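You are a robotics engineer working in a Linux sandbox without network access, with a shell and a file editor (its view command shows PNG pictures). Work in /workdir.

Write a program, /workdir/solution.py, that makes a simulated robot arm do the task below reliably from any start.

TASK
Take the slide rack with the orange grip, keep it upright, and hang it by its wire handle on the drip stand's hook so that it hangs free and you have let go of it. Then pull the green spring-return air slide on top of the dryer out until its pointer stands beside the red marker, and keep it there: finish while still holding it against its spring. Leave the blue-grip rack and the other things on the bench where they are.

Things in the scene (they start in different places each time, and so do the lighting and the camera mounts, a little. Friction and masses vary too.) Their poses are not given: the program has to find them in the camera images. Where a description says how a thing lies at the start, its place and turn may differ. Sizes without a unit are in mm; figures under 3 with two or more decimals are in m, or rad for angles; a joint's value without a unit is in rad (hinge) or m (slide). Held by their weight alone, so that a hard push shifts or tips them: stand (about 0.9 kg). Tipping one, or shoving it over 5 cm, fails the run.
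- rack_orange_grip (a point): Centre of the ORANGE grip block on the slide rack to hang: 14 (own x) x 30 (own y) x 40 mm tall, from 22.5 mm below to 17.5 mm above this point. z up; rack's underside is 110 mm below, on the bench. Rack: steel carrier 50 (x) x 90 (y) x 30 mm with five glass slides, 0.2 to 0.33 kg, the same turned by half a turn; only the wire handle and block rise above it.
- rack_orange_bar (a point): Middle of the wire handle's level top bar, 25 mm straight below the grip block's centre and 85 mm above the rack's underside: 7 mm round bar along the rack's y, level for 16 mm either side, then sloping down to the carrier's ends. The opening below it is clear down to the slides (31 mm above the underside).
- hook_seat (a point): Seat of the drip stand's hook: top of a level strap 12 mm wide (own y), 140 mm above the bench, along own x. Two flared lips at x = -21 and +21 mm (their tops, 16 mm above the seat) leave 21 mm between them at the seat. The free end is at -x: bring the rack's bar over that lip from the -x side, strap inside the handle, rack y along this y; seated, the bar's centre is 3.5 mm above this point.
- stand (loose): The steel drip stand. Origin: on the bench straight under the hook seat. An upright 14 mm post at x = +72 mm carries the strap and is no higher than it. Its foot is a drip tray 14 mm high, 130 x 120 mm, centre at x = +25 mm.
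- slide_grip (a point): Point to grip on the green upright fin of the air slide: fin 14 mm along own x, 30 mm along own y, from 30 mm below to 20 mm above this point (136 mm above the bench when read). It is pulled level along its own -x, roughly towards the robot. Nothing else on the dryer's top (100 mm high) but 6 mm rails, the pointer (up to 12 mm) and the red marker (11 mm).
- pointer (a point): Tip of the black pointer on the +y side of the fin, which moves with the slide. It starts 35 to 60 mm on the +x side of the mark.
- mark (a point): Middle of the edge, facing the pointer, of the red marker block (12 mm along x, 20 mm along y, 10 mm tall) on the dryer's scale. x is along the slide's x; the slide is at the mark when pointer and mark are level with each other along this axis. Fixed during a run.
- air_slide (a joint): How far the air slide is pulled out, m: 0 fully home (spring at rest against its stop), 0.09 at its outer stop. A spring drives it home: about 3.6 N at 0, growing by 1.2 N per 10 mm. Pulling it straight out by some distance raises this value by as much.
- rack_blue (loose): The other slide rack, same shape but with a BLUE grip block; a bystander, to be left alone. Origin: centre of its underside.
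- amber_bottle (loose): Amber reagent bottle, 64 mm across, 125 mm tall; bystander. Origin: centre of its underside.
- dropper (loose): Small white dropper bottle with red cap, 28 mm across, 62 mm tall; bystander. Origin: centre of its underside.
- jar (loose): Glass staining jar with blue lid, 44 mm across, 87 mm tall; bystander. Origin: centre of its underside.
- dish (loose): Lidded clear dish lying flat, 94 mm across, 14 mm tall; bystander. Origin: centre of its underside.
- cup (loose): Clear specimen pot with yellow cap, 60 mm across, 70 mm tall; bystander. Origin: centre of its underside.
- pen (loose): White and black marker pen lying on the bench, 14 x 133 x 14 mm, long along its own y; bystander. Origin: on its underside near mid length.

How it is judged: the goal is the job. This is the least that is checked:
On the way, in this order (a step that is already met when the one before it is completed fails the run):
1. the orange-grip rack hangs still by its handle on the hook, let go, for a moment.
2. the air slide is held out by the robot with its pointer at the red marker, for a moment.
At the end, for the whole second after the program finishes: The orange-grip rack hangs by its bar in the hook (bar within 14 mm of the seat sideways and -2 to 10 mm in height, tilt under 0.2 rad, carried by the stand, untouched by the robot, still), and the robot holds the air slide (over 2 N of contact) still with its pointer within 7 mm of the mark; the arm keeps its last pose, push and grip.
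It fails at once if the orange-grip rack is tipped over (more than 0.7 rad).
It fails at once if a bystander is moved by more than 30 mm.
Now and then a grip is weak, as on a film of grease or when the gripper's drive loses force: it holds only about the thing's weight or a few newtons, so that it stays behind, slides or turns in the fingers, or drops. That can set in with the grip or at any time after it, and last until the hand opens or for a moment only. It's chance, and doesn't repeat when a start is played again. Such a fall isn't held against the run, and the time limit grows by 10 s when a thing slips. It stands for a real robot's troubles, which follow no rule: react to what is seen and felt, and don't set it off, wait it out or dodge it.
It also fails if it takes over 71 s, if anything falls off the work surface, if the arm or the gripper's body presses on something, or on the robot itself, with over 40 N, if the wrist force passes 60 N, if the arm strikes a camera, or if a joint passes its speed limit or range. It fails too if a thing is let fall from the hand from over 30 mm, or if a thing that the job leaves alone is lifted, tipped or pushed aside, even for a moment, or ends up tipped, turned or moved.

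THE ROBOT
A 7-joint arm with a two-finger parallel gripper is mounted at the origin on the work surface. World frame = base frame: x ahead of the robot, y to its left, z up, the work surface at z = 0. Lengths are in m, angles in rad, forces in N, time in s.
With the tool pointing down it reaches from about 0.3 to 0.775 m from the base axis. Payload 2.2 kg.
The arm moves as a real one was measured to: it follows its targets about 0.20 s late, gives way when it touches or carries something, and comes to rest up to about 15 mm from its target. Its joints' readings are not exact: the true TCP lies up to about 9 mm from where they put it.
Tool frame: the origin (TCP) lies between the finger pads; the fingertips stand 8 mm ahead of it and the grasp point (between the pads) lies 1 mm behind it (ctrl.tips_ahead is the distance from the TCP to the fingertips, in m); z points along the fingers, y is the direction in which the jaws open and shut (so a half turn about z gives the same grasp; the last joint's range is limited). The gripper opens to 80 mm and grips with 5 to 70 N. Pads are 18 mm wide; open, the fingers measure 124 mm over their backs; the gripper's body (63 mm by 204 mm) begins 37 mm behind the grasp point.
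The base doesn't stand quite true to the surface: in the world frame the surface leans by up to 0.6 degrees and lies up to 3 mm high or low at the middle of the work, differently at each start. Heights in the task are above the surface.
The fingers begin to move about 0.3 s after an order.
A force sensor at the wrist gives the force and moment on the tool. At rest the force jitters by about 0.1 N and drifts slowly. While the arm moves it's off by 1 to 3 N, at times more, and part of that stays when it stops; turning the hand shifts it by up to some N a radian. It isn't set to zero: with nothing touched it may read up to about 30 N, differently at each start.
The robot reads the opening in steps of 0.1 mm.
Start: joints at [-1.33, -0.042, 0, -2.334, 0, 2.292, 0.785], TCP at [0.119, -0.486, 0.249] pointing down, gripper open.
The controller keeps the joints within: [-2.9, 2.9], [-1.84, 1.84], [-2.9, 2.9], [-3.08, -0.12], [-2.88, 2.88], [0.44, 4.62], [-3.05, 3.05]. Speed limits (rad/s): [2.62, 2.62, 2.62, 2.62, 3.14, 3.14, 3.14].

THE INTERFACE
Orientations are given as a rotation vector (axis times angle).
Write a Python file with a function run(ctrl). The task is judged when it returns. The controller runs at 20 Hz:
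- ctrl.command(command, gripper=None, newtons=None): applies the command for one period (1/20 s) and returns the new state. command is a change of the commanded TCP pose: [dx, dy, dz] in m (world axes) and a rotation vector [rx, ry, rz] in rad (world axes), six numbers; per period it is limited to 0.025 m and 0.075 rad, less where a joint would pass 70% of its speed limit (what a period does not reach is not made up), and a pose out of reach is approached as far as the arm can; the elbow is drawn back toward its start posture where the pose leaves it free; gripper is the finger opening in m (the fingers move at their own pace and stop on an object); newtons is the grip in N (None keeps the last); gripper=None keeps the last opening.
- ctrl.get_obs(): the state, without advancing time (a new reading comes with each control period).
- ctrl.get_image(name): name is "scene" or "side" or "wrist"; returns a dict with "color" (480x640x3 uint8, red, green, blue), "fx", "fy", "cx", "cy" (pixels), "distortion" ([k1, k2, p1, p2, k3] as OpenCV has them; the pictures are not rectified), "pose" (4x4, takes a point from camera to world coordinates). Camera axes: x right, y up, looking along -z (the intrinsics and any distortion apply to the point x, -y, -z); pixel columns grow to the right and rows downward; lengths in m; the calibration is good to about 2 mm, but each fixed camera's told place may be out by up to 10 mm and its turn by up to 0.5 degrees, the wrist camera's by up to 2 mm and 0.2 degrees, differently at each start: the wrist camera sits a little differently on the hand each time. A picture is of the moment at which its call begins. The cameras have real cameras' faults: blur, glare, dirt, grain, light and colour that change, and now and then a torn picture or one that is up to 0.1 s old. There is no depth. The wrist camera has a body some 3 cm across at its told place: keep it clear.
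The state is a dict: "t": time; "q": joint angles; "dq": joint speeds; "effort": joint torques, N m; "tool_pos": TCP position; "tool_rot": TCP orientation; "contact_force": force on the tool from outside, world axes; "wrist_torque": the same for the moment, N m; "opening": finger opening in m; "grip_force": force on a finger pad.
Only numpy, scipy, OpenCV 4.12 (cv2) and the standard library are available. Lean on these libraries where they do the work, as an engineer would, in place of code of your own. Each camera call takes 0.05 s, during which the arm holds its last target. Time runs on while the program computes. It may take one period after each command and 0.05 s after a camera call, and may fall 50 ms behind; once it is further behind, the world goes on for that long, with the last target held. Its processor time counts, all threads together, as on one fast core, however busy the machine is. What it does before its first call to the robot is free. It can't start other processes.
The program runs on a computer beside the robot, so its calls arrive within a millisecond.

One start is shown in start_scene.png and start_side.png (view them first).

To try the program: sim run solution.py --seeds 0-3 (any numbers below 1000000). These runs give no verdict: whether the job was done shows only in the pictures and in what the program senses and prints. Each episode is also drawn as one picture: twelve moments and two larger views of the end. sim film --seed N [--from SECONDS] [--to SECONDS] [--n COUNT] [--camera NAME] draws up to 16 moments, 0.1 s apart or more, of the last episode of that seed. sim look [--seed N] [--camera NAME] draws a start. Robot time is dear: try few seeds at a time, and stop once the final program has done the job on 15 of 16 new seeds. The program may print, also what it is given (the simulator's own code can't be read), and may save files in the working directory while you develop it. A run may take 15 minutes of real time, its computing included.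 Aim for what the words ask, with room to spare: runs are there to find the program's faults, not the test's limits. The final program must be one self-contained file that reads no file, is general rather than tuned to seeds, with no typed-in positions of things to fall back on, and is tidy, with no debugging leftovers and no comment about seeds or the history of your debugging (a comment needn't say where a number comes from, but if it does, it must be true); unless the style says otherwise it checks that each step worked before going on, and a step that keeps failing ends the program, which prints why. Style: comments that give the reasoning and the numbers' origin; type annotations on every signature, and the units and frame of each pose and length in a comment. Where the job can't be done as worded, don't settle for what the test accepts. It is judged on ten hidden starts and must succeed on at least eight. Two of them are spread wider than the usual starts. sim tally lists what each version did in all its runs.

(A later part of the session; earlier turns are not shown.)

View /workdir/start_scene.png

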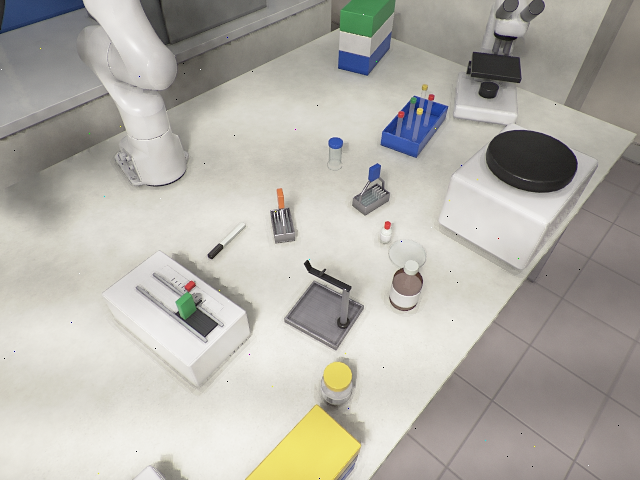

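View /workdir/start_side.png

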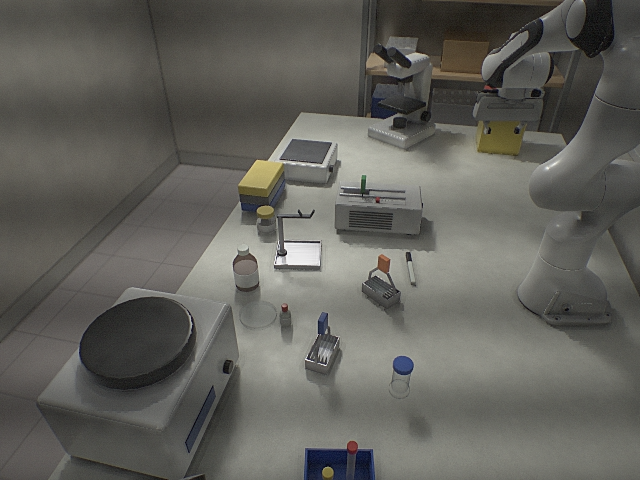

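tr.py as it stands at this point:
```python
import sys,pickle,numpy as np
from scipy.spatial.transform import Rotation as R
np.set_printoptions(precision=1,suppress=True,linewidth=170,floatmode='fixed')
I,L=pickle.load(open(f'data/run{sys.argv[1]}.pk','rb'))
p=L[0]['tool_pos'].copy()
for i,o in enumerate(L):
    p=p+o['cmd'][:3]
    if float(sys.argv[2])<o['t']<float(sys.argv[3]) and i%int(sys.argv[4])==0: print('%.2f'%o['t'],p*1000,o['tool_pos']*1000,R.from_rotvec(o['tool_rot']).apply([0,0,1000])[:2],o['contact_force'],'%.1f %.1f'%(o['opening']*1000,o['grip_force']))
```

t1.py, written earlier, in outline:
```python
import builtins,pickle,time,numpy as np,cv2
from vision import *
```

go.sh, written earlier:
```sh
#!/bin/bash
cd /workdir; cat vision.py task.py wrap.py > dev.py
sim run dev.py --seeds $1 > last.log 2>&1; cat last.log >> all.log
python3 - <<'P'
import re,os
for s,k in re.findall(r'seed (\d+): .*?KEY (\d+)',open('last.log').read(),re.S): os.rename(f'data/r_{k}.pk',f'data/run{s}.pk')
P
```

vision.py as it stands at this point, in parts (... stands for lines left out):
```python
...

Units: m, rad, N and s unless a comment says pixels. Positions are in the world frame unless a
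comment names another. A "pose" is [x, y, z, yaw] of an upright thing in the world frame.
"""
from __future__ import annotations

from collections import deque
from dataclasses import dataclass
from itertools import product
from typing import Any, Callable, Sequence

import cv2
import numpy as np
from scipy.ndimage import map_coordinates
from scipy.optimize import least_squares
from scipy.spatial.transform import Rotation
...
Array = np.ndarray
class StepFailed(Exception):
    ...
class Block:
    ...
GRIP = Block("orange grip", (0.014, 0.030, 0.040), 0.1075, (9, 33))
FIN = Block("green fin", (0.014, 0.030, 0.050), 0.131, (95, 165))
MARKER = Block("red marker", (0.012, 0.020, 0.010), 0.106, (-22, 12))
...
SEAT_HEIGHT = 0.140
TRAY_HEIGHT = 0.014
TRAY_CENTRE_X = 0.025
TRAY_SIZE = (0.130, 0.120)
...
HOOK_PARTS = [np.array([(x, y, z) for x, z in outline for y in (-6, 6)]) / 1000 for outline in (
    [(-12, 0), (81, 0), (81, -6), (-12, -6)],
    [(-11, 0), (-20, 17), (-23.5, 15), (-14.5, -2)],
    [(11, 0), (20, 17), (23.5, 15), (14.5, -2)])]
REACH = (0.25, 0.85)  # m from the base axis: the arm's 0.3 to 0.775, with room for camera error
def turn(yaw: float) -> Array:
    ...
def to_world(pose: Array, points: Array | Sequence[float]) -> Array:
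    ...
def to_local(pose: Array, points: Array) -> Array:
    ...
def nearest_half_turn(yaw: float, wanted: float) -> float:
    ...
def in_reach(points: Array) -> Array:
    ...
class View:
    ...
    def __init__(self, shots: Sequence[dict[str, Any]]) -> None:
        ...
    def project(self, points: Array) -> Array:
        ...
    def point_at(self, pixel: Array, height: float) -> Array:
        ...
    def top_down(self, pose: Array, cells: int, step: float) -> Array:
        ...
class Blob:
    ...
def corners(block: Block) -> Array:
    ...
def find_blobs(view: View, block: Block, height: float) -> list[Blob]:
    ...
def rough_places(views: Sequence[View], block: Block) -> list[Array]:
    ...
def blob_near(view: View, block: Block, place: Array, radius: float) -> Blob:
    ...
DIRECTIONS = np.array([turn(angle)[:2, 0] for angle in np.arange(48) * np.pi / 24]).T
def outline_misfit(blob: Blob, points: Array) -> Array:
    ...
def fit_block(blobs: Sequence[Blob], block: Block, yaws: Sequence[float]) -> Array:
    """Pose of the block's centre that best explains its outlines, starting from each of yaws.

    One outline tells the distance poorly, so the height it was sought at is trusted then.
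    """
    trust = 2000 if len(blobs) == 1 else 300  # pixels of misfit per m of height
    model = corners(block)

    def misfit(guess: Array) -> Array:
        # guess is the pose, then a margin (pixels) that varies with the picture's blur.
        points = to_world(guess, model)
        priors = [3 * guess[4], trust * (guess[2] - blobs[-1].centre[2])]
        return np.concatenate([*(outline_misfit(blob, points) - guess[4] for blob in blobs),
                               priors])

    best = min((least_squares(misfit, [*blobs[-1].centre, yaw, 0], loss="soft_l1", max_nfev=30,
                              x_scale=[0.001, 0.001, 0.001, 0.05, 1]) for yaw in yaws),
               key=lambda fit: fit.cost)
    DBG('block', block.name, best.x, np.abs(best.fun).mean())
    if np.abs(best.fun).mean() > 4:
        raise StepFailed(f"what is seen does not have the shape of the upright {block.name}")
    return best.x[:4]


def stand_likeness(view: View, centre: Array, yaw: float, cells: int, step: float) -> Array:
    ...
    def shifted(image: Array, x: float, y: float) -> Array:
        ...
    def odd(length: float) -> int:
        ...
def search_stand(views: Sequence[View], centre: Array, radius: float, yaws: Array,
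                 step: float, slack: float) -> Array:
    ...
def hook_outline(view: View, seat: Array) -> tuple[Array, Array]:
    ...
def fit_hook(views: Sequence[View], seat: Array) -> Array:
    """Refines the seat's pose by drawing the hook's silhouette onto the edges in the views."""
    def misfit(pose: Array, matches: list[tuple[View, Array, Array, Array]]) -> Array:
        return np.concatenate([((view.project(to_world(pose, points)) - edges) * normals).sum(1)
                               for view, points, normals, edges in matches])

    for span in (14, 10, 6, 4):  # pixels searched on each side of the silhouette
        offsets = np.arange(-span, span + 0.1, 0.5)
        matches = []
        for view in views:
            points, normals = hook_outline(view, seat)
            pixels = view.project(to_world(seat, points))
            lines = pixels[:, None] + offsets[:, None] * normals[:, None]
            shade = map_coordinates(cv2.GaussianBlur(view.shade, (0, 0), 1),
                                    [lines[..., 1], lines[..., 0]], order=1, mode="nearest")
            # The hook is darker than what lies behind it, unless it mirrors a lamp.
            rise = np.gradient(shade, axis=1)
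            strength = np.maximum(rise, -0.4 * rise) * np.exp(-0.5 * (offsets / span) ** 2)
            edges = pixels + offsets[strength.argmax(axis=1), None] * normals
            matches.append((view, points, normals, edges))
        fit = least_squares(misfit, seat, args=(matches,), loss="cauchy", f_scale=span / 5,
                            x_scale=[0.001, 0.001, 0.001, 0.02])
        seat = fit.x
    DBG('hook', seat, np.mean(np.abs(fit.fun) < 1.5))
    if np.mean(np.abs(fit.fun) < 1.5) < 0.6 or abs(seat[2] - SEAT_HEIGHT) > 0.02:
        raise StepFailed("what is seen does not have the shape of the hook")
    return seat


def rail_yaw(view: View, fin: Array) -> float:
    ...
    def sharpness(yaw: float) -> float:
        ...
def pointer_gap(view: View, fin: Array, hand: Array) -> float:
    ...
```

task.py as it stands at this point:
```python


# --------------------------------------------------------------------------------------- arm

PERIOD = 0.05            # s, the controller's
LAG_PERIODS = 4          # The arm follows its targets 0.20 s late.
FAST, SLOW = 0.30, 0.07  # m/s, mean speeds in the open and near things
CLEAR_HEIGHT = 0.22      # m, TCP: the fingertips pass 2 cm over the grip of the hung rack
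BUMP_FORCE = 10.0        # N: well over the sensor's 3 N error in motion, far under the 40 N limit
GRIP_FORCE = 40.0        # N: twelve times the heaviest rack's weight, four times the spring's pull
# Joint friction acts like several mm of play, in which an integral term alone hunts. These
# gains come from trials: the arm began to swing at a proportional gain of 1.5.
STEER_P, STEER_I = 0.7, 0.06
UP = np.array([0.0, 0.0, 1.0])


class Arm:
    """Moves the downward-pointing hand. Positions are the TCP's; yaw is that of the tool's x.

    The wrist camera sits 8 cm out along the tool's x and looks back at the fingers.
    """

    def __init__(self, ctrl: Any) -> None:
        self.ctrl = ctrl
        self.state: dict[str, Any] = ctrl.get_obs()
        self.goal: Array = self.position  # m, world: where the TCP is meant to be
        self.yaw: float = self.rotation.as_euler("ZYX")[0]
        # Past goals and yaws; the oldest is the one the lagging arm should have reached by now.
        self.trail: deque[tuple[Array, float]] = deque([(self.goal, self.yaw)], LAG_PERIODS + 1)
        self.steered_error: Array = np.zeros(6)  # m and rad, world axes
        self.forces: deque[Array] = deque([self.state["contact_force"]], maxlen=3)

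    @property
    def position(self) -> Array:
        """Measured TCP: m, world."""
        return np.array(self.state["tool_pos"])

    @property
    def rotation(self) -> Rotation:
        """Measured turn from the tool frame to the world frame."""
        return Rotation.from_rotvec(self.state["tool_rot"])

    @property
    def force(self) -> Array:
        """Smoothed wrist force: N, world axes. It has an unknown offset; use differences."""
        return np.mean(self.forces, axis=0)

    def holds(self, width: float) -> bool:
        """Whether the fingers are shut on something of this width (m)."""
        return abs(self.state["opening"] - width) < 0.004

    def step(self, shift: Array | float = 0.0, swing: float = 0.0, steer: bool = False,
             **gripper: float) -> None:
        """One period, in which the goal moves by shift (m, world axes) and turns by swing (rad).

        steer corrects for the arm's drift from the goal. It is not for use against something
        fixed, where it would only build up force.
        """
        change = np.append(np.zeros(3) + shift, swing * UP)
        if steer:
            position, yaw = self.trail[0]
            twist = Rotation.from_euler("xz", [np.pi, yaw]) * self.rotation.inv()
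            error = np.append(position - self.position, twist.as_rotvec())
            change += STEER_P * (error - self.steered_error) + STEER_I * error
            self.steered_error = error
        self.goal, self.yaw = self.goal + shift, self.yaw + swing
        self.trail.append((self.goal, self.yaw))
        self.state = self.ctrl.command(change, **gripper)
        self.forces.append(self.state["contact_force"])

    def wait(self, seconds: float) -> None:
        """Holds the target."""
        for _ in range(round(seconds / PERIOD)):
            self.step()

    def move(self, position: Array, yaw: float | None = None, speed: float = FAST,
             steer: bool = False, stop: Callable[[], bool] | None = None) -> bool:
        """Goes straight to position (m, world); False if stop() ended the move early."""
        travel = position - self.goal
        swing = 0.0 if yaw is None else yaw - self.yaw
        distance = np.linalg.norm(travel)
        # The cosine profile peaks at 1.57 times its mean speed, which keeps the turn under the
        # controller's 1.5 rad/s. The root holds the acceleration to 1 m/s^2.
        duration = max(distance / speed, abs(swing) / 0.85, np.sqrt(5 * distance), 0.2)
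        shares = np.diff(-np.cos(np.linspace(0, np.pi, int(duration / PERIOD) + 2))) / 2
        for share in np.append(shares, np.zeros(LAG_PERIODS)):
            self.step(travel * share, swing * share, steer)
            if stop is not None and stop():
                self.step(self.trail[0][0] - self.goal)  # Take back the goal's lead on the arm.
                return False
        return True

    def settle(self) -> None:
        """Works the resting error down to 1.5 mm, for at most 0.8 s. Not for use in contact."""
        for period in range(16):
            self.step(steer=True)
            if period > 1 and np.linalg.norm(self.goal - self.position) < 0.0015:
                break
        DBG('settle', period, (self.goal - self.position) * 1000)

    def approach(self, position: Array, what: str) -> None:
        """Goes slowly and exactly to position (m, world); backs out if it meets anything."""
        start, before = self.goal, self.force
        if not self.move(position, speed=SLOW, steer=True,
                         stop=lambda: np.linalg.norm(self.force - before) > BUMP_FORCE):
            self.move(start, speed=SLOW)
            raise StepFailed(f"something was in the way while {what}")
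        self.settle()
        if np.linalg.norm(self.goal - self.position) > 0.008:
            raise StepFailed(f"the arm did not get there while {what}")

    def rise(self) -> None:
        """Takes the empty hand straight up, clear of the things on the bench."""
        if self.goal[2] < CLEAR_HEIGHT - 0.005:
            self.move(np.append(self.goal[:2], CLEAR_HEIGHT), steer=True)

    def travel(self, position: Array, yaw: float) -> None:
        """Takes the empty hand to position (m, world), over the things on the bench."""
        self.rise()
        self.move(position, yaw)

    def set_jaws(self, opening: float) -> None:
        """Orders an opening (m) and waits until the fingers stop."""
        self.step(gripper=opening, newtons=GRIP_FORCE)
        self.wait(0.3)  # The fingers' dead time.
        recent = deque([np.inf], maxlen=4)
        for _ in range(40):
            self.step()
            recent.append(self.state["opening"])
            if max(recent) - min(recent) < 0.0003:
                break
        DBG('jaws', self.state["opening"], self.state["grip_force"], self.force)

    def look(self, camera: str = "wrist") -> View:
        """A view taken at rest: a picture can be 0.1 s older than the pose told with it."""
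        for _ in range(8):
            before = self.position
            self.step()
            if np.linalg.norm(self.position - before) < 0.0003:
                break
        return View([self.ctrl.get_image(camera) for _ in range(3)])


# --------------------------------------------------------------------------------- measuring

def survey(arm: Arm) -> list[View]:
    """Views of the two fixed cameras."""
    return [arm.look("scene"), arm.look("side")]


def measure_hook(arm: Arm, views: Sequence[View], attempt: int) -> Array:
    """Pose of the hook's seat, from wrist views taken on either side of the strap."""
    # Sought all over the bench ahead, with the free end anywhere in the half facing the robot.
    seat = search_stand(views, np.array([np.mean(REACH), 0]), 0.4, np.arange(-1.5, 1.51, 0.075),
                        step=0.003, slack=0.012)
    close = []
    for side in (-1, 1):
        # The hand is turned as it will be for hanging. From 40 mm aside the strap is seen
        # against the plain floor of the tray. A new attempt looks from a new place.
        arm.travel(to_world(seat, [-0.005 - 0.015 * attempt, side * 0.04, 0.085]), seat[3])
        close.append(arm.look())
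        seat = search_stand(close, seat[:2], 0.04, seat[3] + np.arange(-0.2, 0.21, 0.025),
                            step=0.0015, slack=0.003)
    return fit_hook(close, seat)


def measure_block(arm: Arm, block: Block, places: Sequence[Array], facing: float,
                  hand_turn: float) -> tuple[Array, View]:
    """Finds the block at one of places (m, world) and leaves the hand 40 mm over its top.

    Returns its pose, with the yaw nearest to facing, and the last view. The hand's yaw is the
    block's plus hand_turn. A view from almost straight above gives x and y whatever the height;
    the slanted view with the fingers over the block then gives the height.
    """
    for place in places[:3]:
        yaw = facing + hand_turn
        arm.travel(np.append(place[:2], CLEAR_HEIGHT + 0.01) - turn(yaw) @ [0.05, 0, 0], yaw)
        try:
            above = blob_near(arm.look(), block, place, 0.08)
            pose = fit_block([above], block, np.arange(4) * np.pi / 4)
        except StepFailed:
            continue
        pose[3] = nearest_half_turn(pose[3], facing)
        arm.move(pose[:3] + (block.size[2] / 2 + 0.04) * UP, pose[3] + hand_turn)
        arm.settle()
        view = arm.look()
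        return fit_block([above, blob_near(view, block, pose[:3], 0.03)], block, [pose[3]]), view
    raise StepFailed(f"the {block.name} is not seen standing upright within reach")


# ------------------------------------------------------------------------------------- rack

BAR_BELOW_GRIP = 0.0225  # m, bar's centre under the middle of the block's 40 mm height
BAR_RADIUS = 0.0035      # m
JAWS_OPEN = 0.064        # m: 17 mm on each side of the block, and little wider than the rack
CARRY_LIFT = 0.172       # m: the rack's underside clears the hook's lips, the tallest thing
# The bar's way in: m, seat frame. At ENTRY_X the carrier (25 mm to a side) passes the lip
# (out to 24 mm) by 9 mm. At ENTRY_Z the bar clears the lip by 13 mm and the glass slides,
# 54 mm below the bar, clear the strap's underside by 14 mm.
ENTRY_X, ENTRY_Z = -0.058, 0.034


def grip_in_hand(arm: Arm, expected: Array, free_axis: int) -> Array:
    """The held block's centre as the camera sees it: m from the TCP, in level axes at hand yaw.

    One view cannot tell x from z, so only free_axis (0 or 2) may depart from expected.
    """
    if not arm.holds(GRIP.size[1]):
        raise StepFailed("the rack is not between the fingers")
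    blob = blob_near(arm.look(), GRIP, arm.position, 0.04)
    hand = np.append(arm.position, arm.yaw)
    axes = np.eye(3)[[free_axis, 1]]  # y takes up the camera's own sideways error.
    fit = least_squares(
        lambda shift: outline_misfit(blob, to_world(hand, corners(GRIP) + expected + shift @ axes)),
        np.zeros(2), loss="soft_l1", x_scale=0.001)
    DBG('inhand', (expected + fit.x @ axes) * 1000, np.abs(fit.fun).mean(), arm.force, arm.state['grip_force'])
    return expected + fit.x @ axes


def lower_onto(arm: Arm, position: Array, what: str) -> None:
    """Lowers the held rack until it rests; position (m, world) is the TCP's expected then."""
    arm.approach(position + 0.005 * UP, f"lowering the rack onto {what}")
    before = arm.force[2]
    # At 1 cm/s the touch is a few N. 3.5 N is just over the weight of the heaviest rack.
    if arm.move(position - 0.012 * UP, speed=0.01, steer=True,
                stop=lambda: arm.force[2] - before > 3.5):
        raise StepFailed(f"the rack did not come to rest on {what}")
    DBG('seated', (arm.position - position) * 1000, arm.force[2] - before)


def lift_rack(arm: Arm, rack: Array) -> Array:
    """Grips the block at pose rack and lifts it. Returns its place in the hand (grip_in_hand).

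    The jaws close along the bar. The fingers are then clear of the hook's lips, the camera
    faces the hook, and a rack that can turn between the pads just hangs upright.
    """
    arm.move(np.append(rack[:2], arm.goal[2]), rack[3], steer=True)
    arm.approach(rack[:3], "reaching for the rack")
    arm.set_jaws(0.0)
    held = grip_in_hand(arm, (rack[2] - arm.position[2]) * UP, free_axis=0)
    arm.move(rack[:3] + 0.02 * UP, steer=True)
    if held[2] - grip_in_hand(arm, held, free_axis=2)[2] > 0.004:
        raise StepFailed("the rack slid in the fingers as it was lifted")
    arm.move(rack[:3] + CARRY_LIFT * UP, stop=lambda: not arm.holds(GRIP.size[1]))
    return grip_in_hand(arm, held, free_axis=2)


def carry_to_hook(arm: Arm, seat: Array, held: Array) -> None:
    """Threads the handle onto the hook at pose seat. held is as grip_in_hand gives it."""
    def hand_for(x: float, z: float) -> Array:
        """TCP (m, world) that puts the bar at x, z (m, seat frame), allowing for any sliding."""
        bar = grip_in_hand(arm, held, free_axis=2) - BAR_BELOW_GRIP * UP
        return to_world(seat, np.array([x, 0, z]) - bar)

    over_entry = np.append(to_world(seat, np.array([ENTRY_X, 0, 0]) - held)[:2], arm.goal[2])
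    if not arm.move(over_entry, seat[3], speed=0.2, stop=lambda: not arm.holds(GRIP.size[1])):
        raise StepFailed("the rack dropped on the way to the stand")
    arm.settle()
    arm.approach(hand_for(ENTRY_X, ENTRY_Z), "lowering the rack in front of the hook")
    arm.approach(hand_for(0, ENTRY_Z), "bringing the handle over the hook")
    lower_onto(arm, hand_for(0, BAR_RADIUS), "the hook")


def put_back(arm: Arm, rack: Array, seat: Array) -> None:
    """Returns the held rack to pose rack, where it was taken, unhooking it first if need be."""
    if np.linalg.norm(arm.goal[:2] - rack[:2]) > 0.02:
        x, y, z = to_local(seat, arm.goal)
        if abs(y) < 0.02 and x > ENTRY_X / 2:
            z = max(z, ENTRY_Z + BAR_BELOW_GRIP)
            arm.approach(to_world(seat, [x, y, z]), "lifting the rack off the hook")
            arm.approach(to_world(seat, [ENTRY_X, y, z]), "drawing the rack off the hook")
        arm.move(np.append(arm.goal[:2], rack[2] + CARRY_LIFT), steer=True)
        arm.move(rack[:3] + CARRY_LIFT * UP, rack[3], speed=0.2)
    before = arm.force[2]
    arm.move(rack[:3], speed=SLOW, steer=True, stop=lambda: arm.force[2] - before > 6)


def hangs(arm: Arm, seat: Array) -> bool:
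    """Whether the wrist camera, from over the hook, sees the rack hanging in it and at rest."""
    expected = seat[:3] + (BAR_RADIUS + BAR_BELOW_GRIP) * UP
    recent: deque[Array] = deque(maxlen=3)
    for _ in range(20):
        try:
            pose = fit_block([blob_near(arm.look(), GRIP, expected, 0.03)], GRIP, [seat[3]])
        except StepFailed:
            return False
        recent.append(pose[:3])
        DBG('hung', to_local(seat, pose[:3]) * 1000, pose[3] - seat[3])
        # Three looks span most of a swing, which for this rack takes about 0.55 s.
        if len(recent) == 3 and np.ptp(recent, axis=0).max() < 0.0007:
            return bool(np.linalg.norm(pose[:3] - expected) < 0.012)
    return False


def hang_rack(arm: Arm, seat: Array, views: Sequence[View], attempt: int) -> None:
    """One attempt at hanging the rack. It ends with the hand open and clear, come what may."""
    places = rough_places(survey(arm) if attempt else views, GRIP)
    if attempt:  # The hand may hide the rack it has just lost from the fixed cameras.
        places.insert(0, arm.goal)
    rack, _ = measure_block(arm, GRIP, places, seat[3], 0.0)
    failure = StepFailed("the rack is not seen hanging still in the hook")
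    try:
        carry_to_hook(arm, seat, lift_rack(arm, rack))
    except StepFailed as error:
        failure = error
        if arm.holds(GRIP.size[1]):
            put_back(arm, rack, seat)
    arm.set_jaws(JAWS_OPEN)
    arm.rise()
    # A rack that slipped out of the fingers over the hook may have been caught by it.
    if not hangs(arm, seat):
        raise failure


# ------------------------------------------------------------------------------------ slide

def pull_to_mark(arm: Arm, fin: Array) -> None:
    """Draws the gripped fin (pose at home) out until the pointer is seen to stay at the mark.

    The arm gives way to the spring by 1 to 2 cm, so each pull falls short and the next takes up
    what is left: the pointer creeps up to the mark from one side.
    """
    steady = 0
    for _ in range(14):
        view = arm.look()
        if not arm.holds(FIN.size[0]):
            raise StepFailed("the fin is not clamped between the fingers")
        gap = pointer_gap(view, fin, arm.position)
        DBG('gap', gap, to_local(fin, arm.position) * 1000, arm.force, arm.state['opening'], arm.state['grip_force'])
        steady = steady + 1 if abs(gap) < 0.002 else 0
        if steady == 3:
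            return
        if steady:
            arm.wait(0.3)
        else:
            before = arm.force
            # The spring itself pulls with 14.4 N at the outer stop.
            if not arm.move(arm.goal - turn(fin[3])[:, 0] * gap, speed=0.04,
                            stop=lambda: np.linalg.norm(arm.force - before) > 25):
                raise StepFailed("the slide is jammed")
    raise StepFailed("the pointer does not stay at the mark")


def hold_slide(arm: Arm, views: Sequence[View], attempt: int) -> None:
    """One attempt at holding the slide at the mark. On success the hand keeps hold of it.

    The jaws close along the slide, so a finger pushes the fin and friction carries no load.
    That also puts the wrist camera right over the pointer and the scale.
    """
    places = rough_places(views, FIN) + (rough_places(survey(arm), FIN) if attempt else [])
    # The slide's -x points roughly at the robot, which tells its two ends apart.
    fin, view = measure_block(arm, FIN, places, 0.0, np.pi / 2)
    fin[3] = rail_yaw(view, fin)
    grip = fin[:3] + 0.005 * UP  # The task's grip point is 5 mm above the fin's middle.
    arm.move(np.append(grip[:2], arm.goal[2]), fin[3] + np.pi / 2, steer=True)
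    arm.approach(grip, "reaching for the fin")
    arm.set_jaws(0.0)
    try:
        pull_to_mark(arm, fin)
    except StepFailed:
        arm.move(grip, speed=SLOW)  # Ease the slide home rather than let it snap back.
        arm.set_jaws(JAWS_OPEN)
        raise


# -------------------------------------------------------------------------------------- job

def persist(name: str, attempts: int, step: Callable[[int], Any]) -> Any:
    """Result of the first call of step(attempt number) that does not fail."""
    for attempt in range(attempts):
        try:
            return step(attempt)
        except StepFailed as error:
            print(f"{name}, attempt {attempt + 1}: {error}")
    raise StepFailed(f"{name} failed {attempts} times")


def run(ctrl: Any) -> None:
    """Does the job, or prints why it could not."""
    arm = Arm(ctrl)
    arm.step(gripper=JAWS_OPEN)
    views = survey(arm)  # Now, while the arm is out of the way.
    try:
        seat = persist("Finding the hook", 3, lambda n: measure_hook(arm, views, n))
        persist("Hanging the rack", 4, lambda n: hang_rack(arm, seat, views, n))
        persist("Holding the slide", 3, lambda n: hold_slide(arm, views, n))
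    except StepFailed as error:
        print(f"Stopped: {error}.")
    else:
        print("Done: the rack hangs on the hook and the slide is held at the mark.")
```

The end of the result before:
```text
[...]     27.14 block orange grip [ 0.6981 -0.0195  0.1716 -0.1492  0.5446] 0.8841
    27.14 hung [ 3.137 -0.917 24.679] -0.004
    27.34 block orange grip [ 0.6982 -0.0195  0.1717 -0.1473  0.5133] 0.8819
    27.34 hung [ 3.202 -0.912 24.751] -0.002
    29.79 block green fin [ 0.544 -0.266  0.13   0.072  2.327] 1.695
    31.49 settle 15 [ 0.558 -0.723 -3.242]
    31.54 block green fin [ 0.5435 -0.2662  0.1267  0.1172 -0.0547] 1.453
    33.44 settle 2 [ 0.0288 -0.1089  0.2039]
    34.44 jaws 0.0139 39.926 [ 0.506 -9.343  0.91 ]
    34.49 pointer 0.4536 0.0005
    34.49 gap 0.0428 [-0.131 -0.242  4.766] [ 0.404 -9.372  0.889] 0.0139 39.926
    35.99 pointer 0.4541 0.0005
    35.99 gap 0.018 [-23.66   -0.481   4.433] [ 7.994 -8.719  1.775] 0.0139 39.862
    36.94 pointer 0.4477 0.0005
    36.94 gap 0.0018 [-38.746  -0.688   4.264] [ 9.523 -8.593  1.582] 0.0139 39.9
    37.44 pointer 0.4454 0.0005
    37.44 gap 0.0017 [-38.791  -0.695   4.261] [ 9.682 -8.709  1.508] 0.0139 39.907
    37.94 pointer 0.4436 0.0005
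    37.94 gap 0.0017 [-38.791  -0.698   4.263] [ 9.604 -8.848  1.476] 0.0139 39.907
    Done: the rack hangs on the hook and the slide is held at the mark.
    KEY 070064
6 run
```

```bash
cd /workdir; grep drawn last.log; python3 tr.py 3 11.4 21.2 6 | cut -d']' -f1,4,5 | awk '{print $1,$(NF-2),$(NF-1),$NF}' | paste - - - -; cat > t3.py <<'E'
from t1 import *
def load(s):
    I,L=pickle.load(open(f'data/run{s}.pk','rb'));D={}
    for i in I:
        if i['name']=='wrist': D.setdefault(i['t'],[]).append(i)
    return [(t,View(v),v[0]['obs']) for t,v in D.items()]
def tile(v,c,w,k,pts=(),hulls=()):
    c=np.clip(np.array(c).astype(int)-w//2,0,[640-w,480-w])
    im=cv2.resize(cv2.cvtColor(v.hsv,cv2.COLOR_HSV2BGR)[c[1]:c[1]+w,c[0]:c[0]+w]*1.3,None,fx=k,fy=k).clip(0,255).astype(np.uint8)
    for q in pts: cv2.circle(im,tuple(((q-c+.5)*k).astype(int)),0,(255,0,0))
    for h in hulls: cv2.polylines(im,[cv2.convexHull(((v.project(h)-c+.5)*k).astype(np.int32))],True,(0,255,255))
    return im
if __name__=='__main__':
  O=[]
  for s,seat,h in [(3,[0.5561,-0.1229,0.1405,0.0353],[-3.3,-.8,1.9]),(5,[0.7274,0.0202,0.1435,-0.1207],[-2.86,-1.3,1.2]),(6,[0.4821,0.0179,0.1478,-0.0753],[-3.96,-1.7,2.06])]:
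    W=load(s);seat=np.array(seat);r=[]
    for t,v,o in W[:2]:
        r.append(tile(v,v.project(to_world(seat,[.025,0,0])),300,1.6,hulls=[to_world(seat,p) for p in HOOK_PARTS]));fit_hook([v],seat)
    t,v,o=W[4];b=blob_near(v,GRIP,o['tool_pos'],.04);hand=np.append(o['tool_pos'],Rotation.from_rotvec(o['tool_rot']).as_euler('ZYX')[0]);P=to_world(hand,corners(GRIP)+np.array(h)/1000)
    r.append(tile(v,(340,420),160,3,b.outline,[P]))
    v=W[3][1];b=blob_near(v,GRIP,o['tool_pos'],.04);r.append(tile(v,b.outline.mean(0),160,3,b.outline,[P]))
    O.append(np.hstack(r))
  cv2.imwrite('m.png',np.vstack(O))
E
python3 t3.py; cp $(grep 'seed 3 drawn' last.log | awk '{print $NF}') f.png
```

View /workdir/m.png

View /workdir/f.png

```text
seed 2 drawn, picture: /workdir/pics/film_30_2.png
seed 3 drawn, picture: /workdir/pics/film_30_3.png
seed 4 drawn, picture: /workdir/pics/film_30_4.png
seed 5 drawn, picture: /workdir/pics/film_30_5.png
seed 6 drawn, picture: /workdir/pics/film_30_6.png
seed 7 drawn, picture: /workdir/pics/film_30_7.png
11.42 0.4] 29.7 39.9	11.87 -2.4] 29.8 23.5	12.17 -1.8] 29.8 23.5	12.47 -1.9] 29.8 23.5
12.92 -3.1] 29.8 23.5	13.22 -2.9] 29.8 23.5	13.52 -2.7] 29.8 23.5	13.82 -1.1] 29.8 23.5
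14.27 -2.0] 29.8 23.5	14.57 -1.7] 29.8 23.5	14.87 -1.7] 29.8 23.5	15.17 1.2] 29.8 23.5
15.47 -2.3] 29.8 23.5	15.77 -3.1] 29.8 23.5	16.07 -3.7] 29.8 23.5	16.37 -1.8] 29.8 23.5
16.67 -1.7] 29.8 23.5	16.97 -1.3] 29.8 23.5	17.42 -1.8] 29.8 23.5	17.72 -1.0] 29.8 23.5
18.02 -1.0] 29.8 23.5	18.32 -1.0] 29.8 23.5	18.62 -2.3] 29.8 23.5	18.92 -1.5] 29.8 23.5
19.37 -1.9] 29.8 23.5	19.67 -1.4] 29.8 23.5	19.97 -1.1] 29.8 23.5	20.27 -2.2] 29.7 40.0
20.57 -2.0] 29.7 40.0	20.87 -1.9] 29.7 40.0		
hook [ 0.556 -0.123  0.14   0.04 ] 0.656934306569343
hook [ 0.555 -0.123  0.139  0.034] 0.8273381294964028
hook [ 0.728  0.021  0.141 -0.114] 0.837037037037037
hook [ 0.726  0.02   0.142 -0.134] 0.8478260869565217
hook [ 0.48   0.019  0.142 -0.07 ] 0.9259259259259259
hook [ 0.482  0.018  0.148 -0.079] 0.8260869565217391
```

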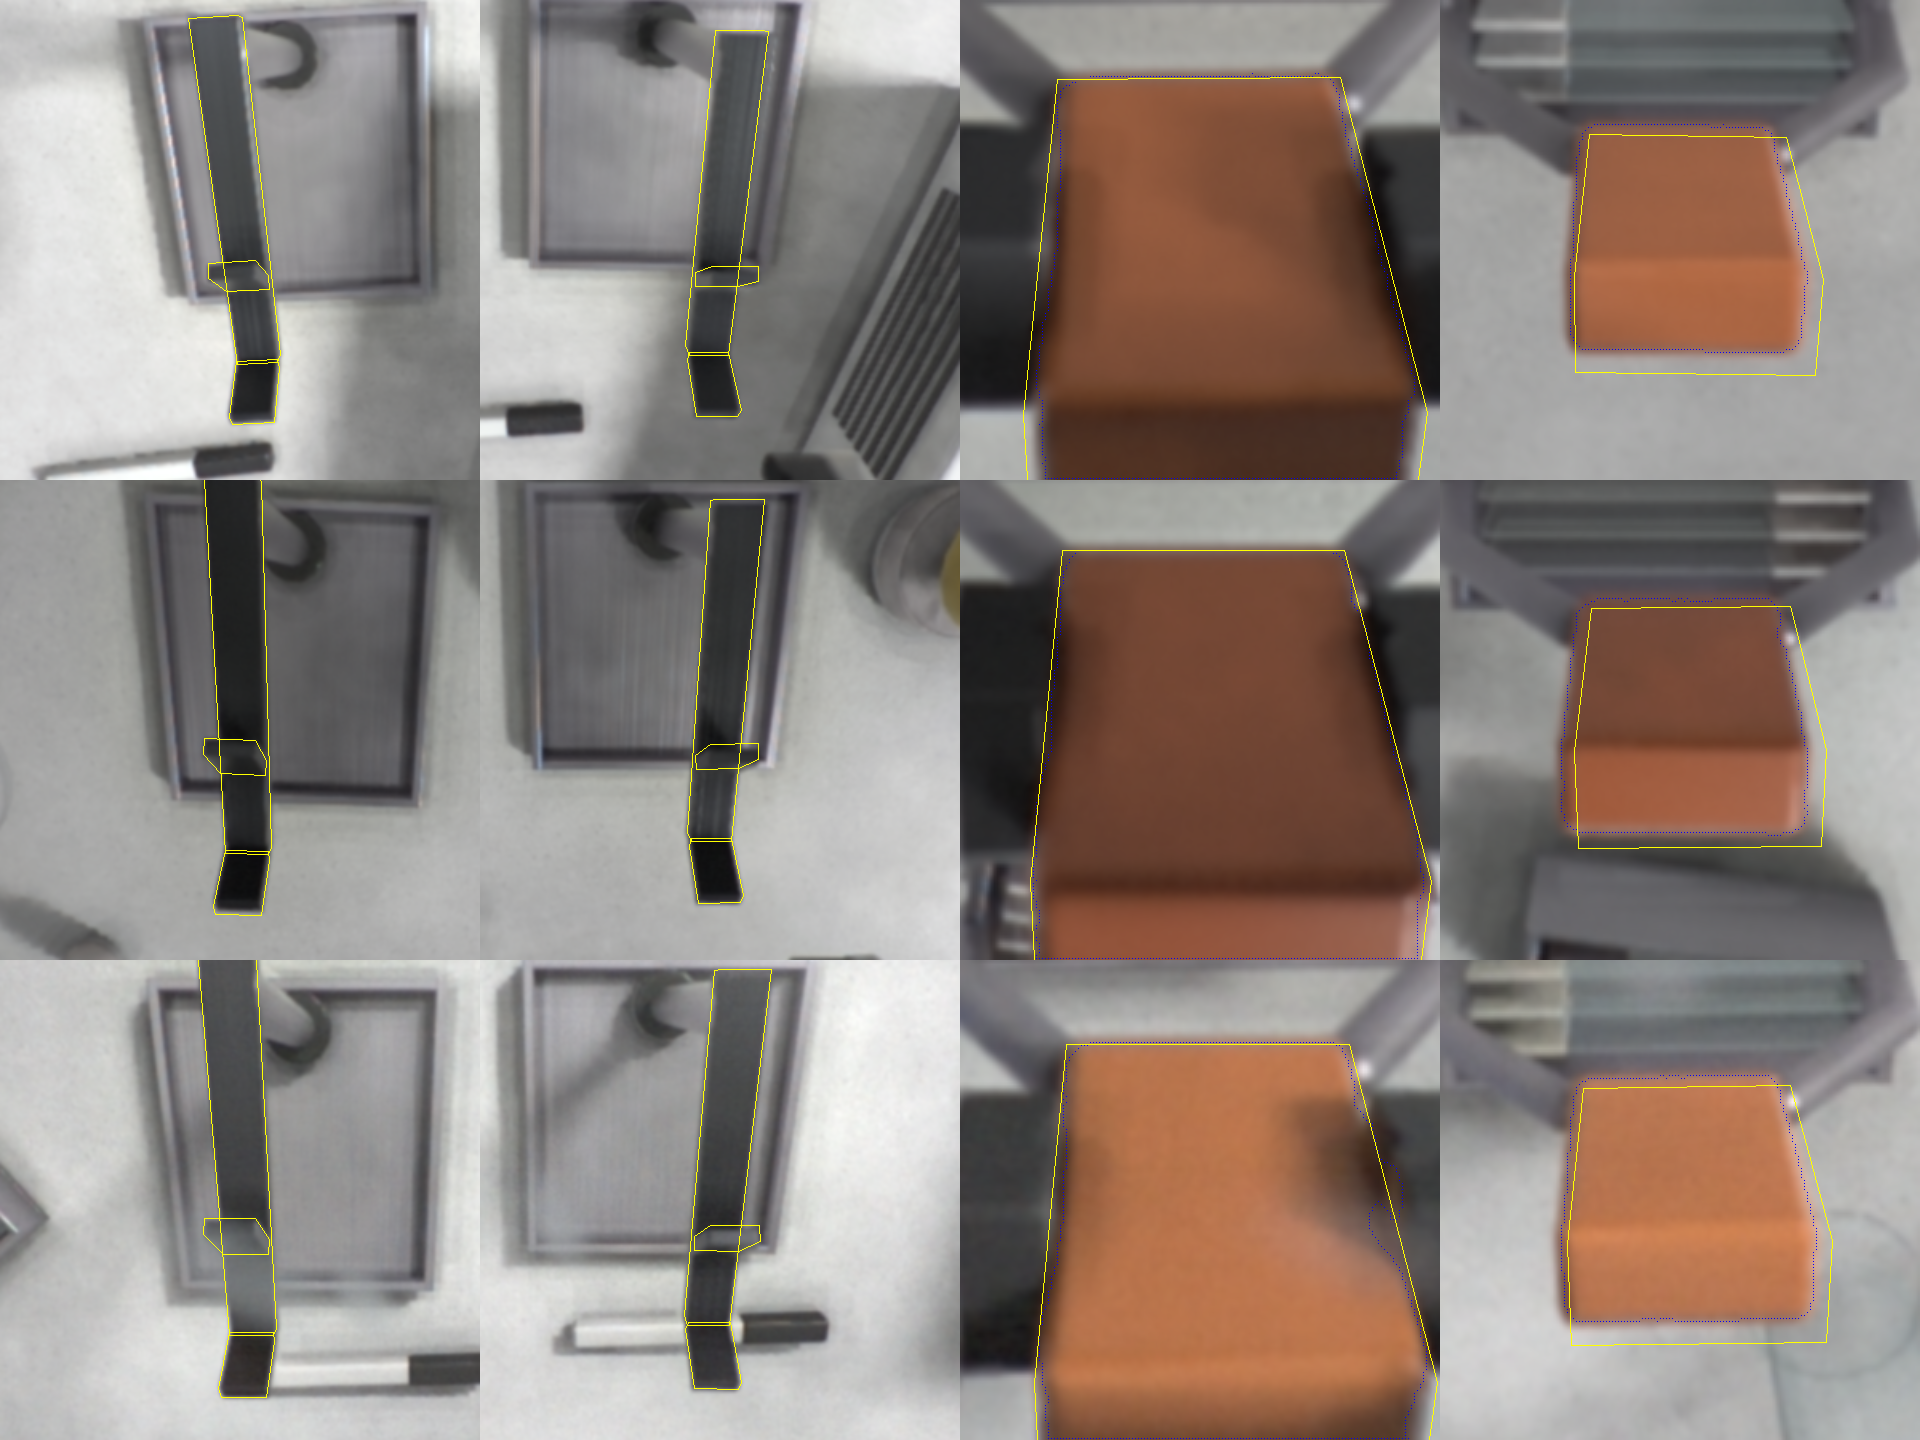

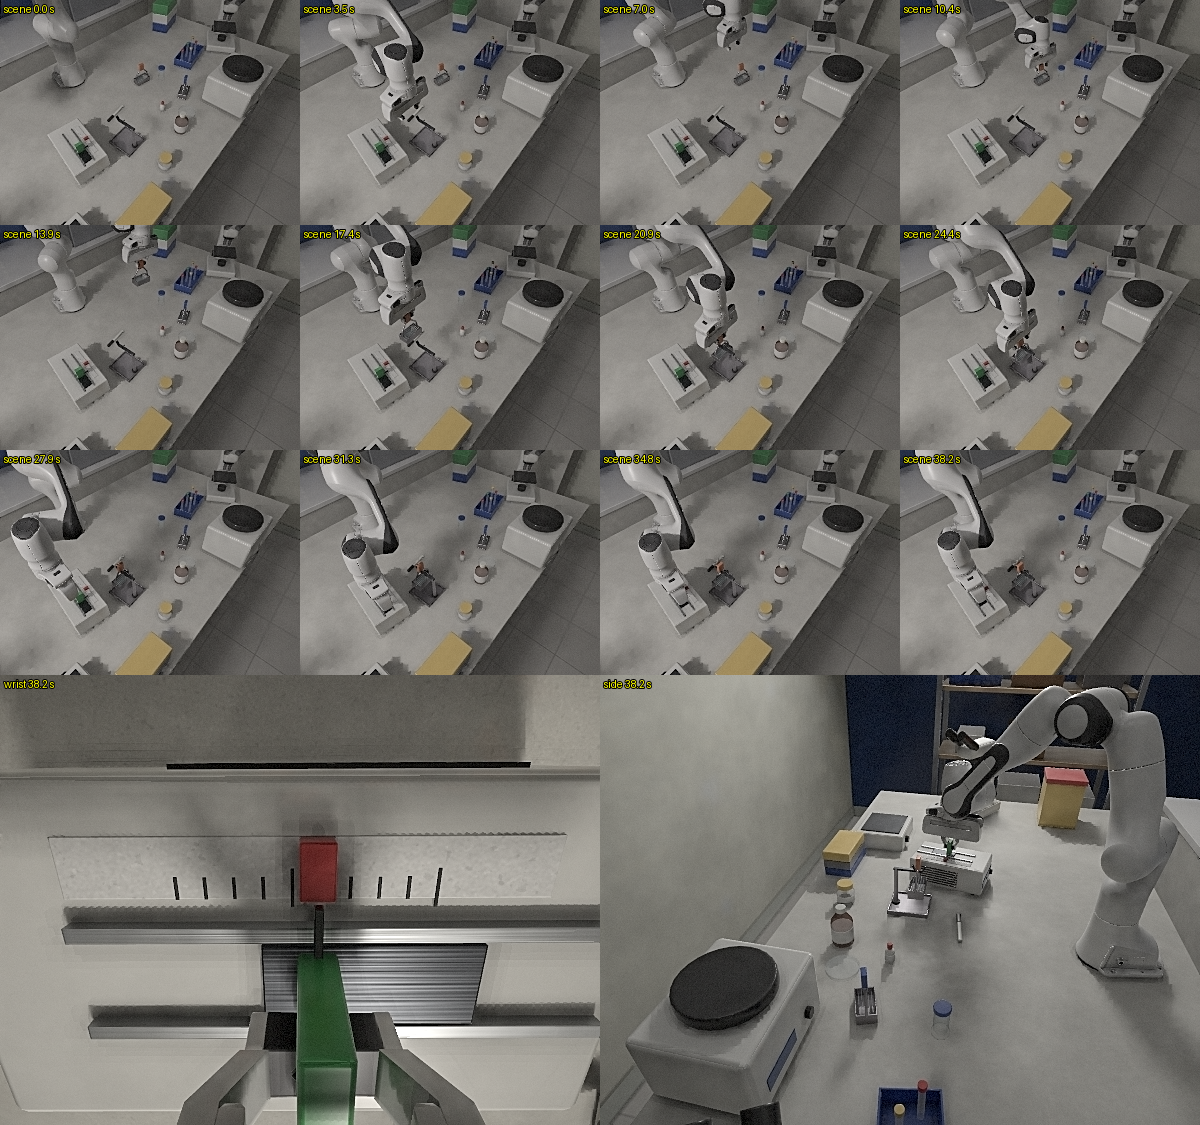

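```bash
cd /workdir; python3 - <<'E'
def rep(a,b):
    global s
    assert a in s,a
    s=s.replace(a,b)
s=open('vision.py').read()
rep("< 1.5) < 0.6","< 1.5) < 0.5")
rep('''    if np.abs(best.fun).mean() > 4:
''','''    # Good fits leave 1 to 2 pixels. Bench and joint errors cannot put a block 25 mm too low.
    if np.abs(best.fun).mean() > 4 or best.x[2] < block.height - 0.025:
''')
open('vision.py','w').write(s)
s=open('task.py').read()
rep("CLEAR_HEIGHT = 0.22      # m, TCP: the fingertips pass 2 cm over","CLEAR_HEIGHT = 0.23      # m, TCP: the fingertips pass 36 mm over")
rep("np.append(place[:2], CLEAR_HEIGHT + 0.01)","np.append(place[:2], CLEAR_HEIGHT)")
rep('''# Joint friction acts''','''FULL_FORCE = 70.0        # N, the gripper's most: the answer to a grip that weakens
# Joint friction acts''')
rep('''maxlen=3)

    @property
    def position''','''maxlen=3)
        self.newtons: float = GRIP_FORCE  # the grip being ordered
        self.gripping: bool = False

    @property
    def position''')
rep('''    def holds(self''','''    @property
    def grip_is_weak(self) -> bool:
        """Whether the pads press much less than ordered; a sound grip is within 2 %."""
        return self.gripping and self.state["grip_force"] < 0.8 * GRIP_FORCE

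    def holds(self''')
rep("**gripper: float) -> None:","opening: float | None = None) -> None:")
rep("self.state = self.ctrl.command(change, **gripper)\n","self.state = self.ctrl.command(change, gripper=opening, newtons=self.newtons)\n")
rep('''        self.forces.append(self.state["contact_force"])
''','''        self.forces.append(self.state["contact_force"])
        if self.grip_is_weak:
            if self.newtons < 70: DBG('WEAK', self.state["grip_force"])
            self.newtons = FULL_FORCE
''')
rep("fixed, where it would only build up force.\n        \"\"\"","fixed, where it would only build up force. opening (m) is a new order for the fingers.\n        \"\"\"")
rep("        self.step(gripper=opening, newtons=GRIP_FORCE)\n","        self.gripping, self.newtons = False, GRIP_FORCE\n        self.step(opening=opening)\n")
rep('''        DBG('jaws\'''','''        self.gripping = opening == 0
        DBG('jaws\'''')
rep("arm.step(gripper=JAWS_OPEN)","arm.step(opening=JAWS_OPEN)")
rep('''down to 1.5 mm, for at most 0.8 s. Not for use in contact."""
        for period in range(16):''','''down to 2.5 mm, for at most 0.5 s. Not for use in contact."""
        for period in range(10):''')
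rep("self.position) < 0.0015","self.position) < 0.0025")
i=s.index("def measure_hook");j=s.index("def measure_block")
s=s[:i]+'''def rough_seat(views: Sequence[View]) -> Array:
    """Pose of the hook's seat as the fixed cameras see it, good to about 25 mm."""
    # Sought all over the bench ahead, with the free end anywhere in the half facing the robot.
    return search_stand(views, np.array([np.mean(REACH), 0]), 0.4, np.arange(-1.5, 1.51, 0.075),
                        step=0.003, slack=0.012)


def measure_hook(arm: Arm, seat: Array, attempt: int = 0) -> Array:
    """Refines the seat's rough pose from wrist views taken on either side of the strap."""
    close = []
    for side in (-1, 1):
        # The hand is turned as it will be for hanging. From 40 mm aside the strap is seen
        # against the plain floor of the tray. A new attempt moves on, and any glare with it.
        spot = to_world(seat, [0.005 + 0.015 * attempt, side * 0.04, 0])
        arm.travel(np.append(spot[:2], CLEAR_HEIGHT), seat[3])
        close.append(arm.look())
        seat = search_stand(close, seat[:2], 0.05, seat[3] + np.arange(-0.2, 0.21, 0.025),
                            step=0.0015, slack=0.003)
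    return fit_hook(close, seat)


'''+s[j:]
i=s.index("def lower_onto");j=s.index("def put_back")
s=s[:i]+'''def slid_by(arm: Arm, held: Array) -> float:
    """How far (m) the block has slid down from held. Any sliding tightens the grip."""
    distance = held[2] - grip_in_hand(arm, held, free_axis=2)[2]
    if distance > 0.0015:  # A firm grip reads within 1 mm.
        arm.newtons = FULL_FORCE
    return distance


def hand_for(arm: Arm, seat: Array, held: Array, x: float, z: float) -> Array:
    """TCP (m, world) that puts the bar at x, z (m, seat frame), allowing for any sliding."""
    bar = held - (BAR_BELOW_GRIP + slid_by(arm, held)) * UP
    return to_world(seat, np.array([x, 0, z]) - bar)


def grip_rack(arm: Arm, rack: Array) -> Array:
    """Grips the block at pose rack. Returns "held": its place as grip_in_hand gives it.

    The jaws close along the bar. The fingers are then clear of the hook's lips, the camera
    faces the hook, and a rack that can turn between the pads just hangs upright.
    """
    arm.move(np.append(rack[:2], arm.goal[2]), rack[3], steer=True)
    arm.approach(rack[:3], "reaching for the rack")
    arm.set_jaws(0.0)
    return grip_in_hand(arm, (rack[2] - arm.position[2]) * UP, free_axis=0)


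def carry_to_entry(arm: Arm, seat: Array, held: Array) -> None:
    """Lifts the gripped rack off the bench and brings it in front of the hook at pose seat."""
    def lost() -> bool:
        return not arm.holds(GRIP.size[1])

    start = arm.goal
    arm.move(start + 0.02 * UP, steer=True)
    if slid_by(arm, held) > 0.003 or arm.grip_is_weak:
        raise StepFailed("the rack did not come up firmly held")
    entry = to_world(seat, np.array([ENTRY_X, 0, 0]) - held)
    # A rack that has slid hangs lower, so the hand goes higher by as much.
    if not (arm.move(start + CARRY_LIFT * UP, stop=lost)
            and arm.move(np.append(entry[:2], arm.goal[2] + slid_by(arm, held)), seat[3],
                         speed=0.2, stop=lost)):
        raise StepFailed("the rack dropped on the way to the stand")
    arm.approach(hand_for(arm, seat, held, ENTRY_X, ENTRY_Z), "lowering the rack before the hook")


def seat_rack(arm: Arm, seat: Array, held: Array) -> None:
    """Brings the bar over the seat (a pose) and lowers it until the hook is felt to carry it."""
    arm.approach(hand_for(arm, seat, held, 0, ENTRY_Z), "bringing the handle over the hook")
    seated = hand_for(arm, seat, held, 0, BAR_RADIUS)
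    before = arm.force[2]
    arm.approach(seated + 0.005 * UP, "lowering the handle between the lips")
    # At 1 cm/s the touch is a few N. 3.5 N is just over the weight of the heaviest rack.
    felt = not arm.move(seated - 0.010 * UP, speed=0.01, steer=True,
                        stop=lambda: arm.force[2] - before > 3.5)
    DBG('seated', felt, (arm.position - seated) * 1000, arm.force[2] - before)
    # A slippery grip passes on little force: the hook pushes the block up the fingers instead.
    if not felt and abs(hand_for(arm, seat, held, 0, BAR_RADIUS)[2] - arm.position[2]) > 0.005:
        raise StepFailed("the rack did not come to rest on the hook")


'''+s[j:]
i=s.index("def hang_rack");j=s.index("# ------------------------------------------------------------------------------------ slide")
s=s[:i]+'''def hang_rack(arm: Arm, seat: Array, views: Sequence[View], attempt: int) -> None:
    """One attempt at hanging the rack. It ends with the hand open and clear, come what may.

    After a mishap near the stand, which may have shifted it, seat (a pose) is updated in place.
    """
    places = rough_places(survey(arm) if attempt else views, GRIP)
    if attempt:  # The hand may hide the rack it has just lost from the fixed cameras.
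        places.insert(1, np.append(arm.goal[:2], GRIP.height))
    rack, _ = measure_block(arm, GRIP, places, seat[3], 0.0)
    failure, near_stand = StepFailed("the rack is not seen hanging still in the hook"), True
    try:
        held = grip_rack(arm, rack)
        if rack[2] < SEAT_HEIGHT:  # Otherwise it is on the hook already, but badly seated.
            carry_to_entry(arm, seat, held)
        seat_rack(arm, seat, held)
    except StepFailed as error:
        failure, near_stand = error, np.linalg.norm(arm.goal[:2] - seat[:2]) < 0.12
        if arm.holds(GRIP.size[1]):
            put_back(arm, rack, seat)
    arm.set_jaws(JAWS_OPEN)
    arm.rise()
    # Checked after a failure too: the hook may have caught a rack that slipped out over it.
    if hangs(arm, seat):
        return
    if near_stand:
        with suppress(StepFailed):  # If the rack hides the hook, the old pose is the best known.
            seat[:] = measure_hook(arm, seat)
    raise failure


'''+s[j:]
rep("    if np.linalg.norm(arm.goal[:2] - rack[:2]) > 0.02:\n","    if rack[2] < SEAT_HEIGHT and np.linalg.norm(arm.goal[:2] - rack[:2]) > 0.02:\n")
rep('''            arm.approach(to_world(seat, [x, y, z]), "lifting the rack off the hook")
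            arm.approach(to_world(seat, [ENTRY_X, y, z]), "drawing the rack off the hook")
''','''            arm.move(to_world(seat, [x, y, z]), speed=SLOW, steer=True)
            arm.move(to_world(seat, [ENTRY_X, y, z]), speed=SLOW, steer=True)
''')
rep("measure_hook(arm, views, n)","measure_hook(arm, rough_seat(views), n)")
rep("        if not arm.holds(FIN.size[0]):\n","        if not arm.holds(FIN.size[0]) or arm.grip_is_weak:\n")
rep('''np.ptp(recent, axis=0).max() < 0.0007''','''np.ptp(recent, axis=0).max() < 0.001''')
open('task.py','w').write(s)
s=open('vision.py').read()
rep("from dataclasses","from contextlib import suppress\nfrom dataclasses")
open('vision.py','w').write(s)
E
cat > summ.py <<'E'
import re
for b in re.split(r'(?m)^(?=seed \d+: )',open('last.log').read())[1:]:
    L=b.splitlines();print(L[0],L[1].split('): ')[-1])
    last=lambda k:([l.strip() for l in L if f' {k} ' in l] or ['-'])[-1]
    print('   ',last('hook [').replace('-','-') if 0 else [l.strip() for l in L if ' hook [' in l],'blk',max([float(l.split()[-1]) for l in L if ' block ' in l and ']' in l] or [0]))
    print('    inhand z',[re.search(r'\[(.*?)\]',l)[1].split()[2] for l in L if 'inhand' in l]);print('   ',last('seated'),'|',last('hung'));print('   ',last('gap'))
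    for l in L[2:]:
        if ('WEAK' in l or not re.match(r'\s+(\d+\.\d\d |KEY|printed)',l)) and 'drawn' not in l: print(l)
E
./go.sh 8-15; python3 summ.py
```

```text
seed 8: ran (34.77 s, 0.62 s of it while the program computed) {'wrist_N': 10.85, 'joint_speed': 0.6}
    ['5.28 hook [0.5849 0.0405 0.1429 0.1268] 0.8225'] blk 1.627
    inhand z ['2.43', '1.868', '1.503', '0.886', '1.957', '1.808']
    19.72 seated True [2.069 0.043 3.616] 1.169 | 22.07 hung [ 1.564 -1.806 25.603] -0.0092
    33.32 gap 0.0004 [-58.16    0.756   4.168] [12.177  1.208  6.791] 0.0139 40.109
    Done: the rack hangs on the hook and the slide is held at the mark.
seed 9: stopped at 71.00 s: out of time (71.0 s, 0.78 s of it while the program computed) {'wrist_N': 3.63, 'joint_speed': 0.5}
    ['5.43 hook [0.6915 0.0084 0.144  0.1197] 0.9112', '36.31 hook [0.691  0.0078 0.1443 0.119 ] 0.8504', '67.77 hook [0.6913 0.0076 0.1448 0.119 ] 0.8425'] blk 0.9367
    inhand z ['1.056', '1.263', '1.115', '1.321', '1.197', '0.958', '1.216', '0.995', '1.014', '0.713', '0.839', '0.973', '0.706', '0.795']
    54.82 seated False [-0.544  0.414 -7.167] 1.139 | -
    -
    Hanging the rack, attempt 1: the rack did not come to rest on the hook
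    Hanging the rack, attempt 2: the rack did not come to rest on the hook
seed 10: ran (38.3 s, 0.75 s of it while the program computed) {'wrist_N': 9.85, 'joint_speed': 0.5}
    ['5.10 hook [ 0.6646 -0.132   0.1445 -0.187 ] 0.8806'] blk 1.289
    inhand z ['2.354', '2.049', '1.654', '2.259', '2.288', '2.121']
    23.12 seated True [ 2.123 -0.297  0.647] 5.046 | 25.68 hung [ 3.683 -0.705 25.298] 0.0125
    36.77 gap 0.0007 [-48.687  -0.599   5.494] [14.09  17.837 11.182] 0.0139 40.103
    Done: the rack hangs on the hook and the slide is held at the mark.
seed 11: ran (36.34 s, 0.69 s of it while the program computed) {'wrist_N': 10.29, 'joint_speed': 0.61}
    ['5.10 hook [ 0.4828  0.1057  0.1386 -0.2477] 0.8388'] blk 1.557
    inhand z ['1.237', '0.84', '0.447', '1.545', '0.991', '0.929']
    20.94 seated True [2.029 0.534 1.665] 4.44 | 23.49 hung [ 3.423 -0.239 25.667] -0.0076
    34.89 gap 0.0004 [-38.509   0.906   4.208] [ 0.545  3.893 -6.36 ] 0.0139 39.829
    Done: the rack hangs on the hook and the slide is held at the mark.
seed 12: ran (38.38 s, 0.62 s of it while the program computed) {'wrist_N': 8.6, 'joint_speed': 0.58}
    ['5.18 hook [ 0.5849  0.0357  0.1457 -0.1783] 0.7717'] blk 1.2
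    inhand z ['1.041', '1.183', '1.556', '0.978', '1.168', '1.126']
    23.18 seated True [-0.036  0.4   -4.025] 4.129 | 25.73 hung [ 4.933 -0.77  25.859] -0.0123
    36.92 gap 0.0008 [-38.675   0.454   3.645] [12.645 11.153 -5.123] 0.0139 39.677
    Done: the rack hangs on the hook and the slide is held at the mark.
seed 13: ran (37.69 s, 0.74 s of it while the program computed) {'wrist_N': 11.55, 'joint_speed': 0.6}
    ['5.55 hook [ 0.6392  0.1157  0.1451 -0.1337] 0.7455'] blk 2.16
    inhand z ['1.959', '1.809', '1.611', '3.149', '1.949', '2.101']
    22.46 seated True [2.422 0.405 2.311] 4.548 | 25.01 hung [ 3.283  0.415 25.401] -0.0133
    36.16 gap 0.0004 [-39.747   0.34    4.401] [ 7.047 19.896  5.531] 0.0139 40.061
    Done: the rack hangs on the hook and the slide is held at the mark.
seed 14: ran (37.83 s, 0.68 s of it while the program computed) {'wrist_N': 9.69, 'joint_speed': 0.62}
    ['5.26 hook [0.6677 0.0933 0.1456 0.16  ] 0.8431'] blk 1.02
    inhand z ['1.71', '1.727', '1.777', '1.125', '1.795', '1.711']
    22.88 seated True [ 0.643  0.417 -2.705] 4.496 | 25.43 hung [ 4.363 -1.028 25.493] 0.0054
    36.38 gap 0.0009 [-49.392  -0.284   4.301] [16.301  5.179 -3.237] 0.0139 39.975
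    Done: the rack hangs on the hook and the slide is held at the mark.
seed 15: ran (37.5 s, 0.55 s of it while the program computed) {'wrist_N': 9.48, 'joint_speed': 0.55}
    ['5.08 hook [ 0.6276 -0.0282  0.142  -0.2424] 0.8059'] blk 2.348
    inhand z ['2.02', '1.976', '1.791', '2.496', '2.538', '2.509']
    22.75 seated True [1.81  0.452 0.442] 5.001 | 25.30 hung [ 3.284  1.449 25.571] -0.0719
    36.05 gap -0.0005 [-45.378  -0.206   5.134] [ 6.222 -4.833  5.287] 0.0139 40.036
    Done: the rack hangs on the hook and the slide is held at the mark.
8 run
```

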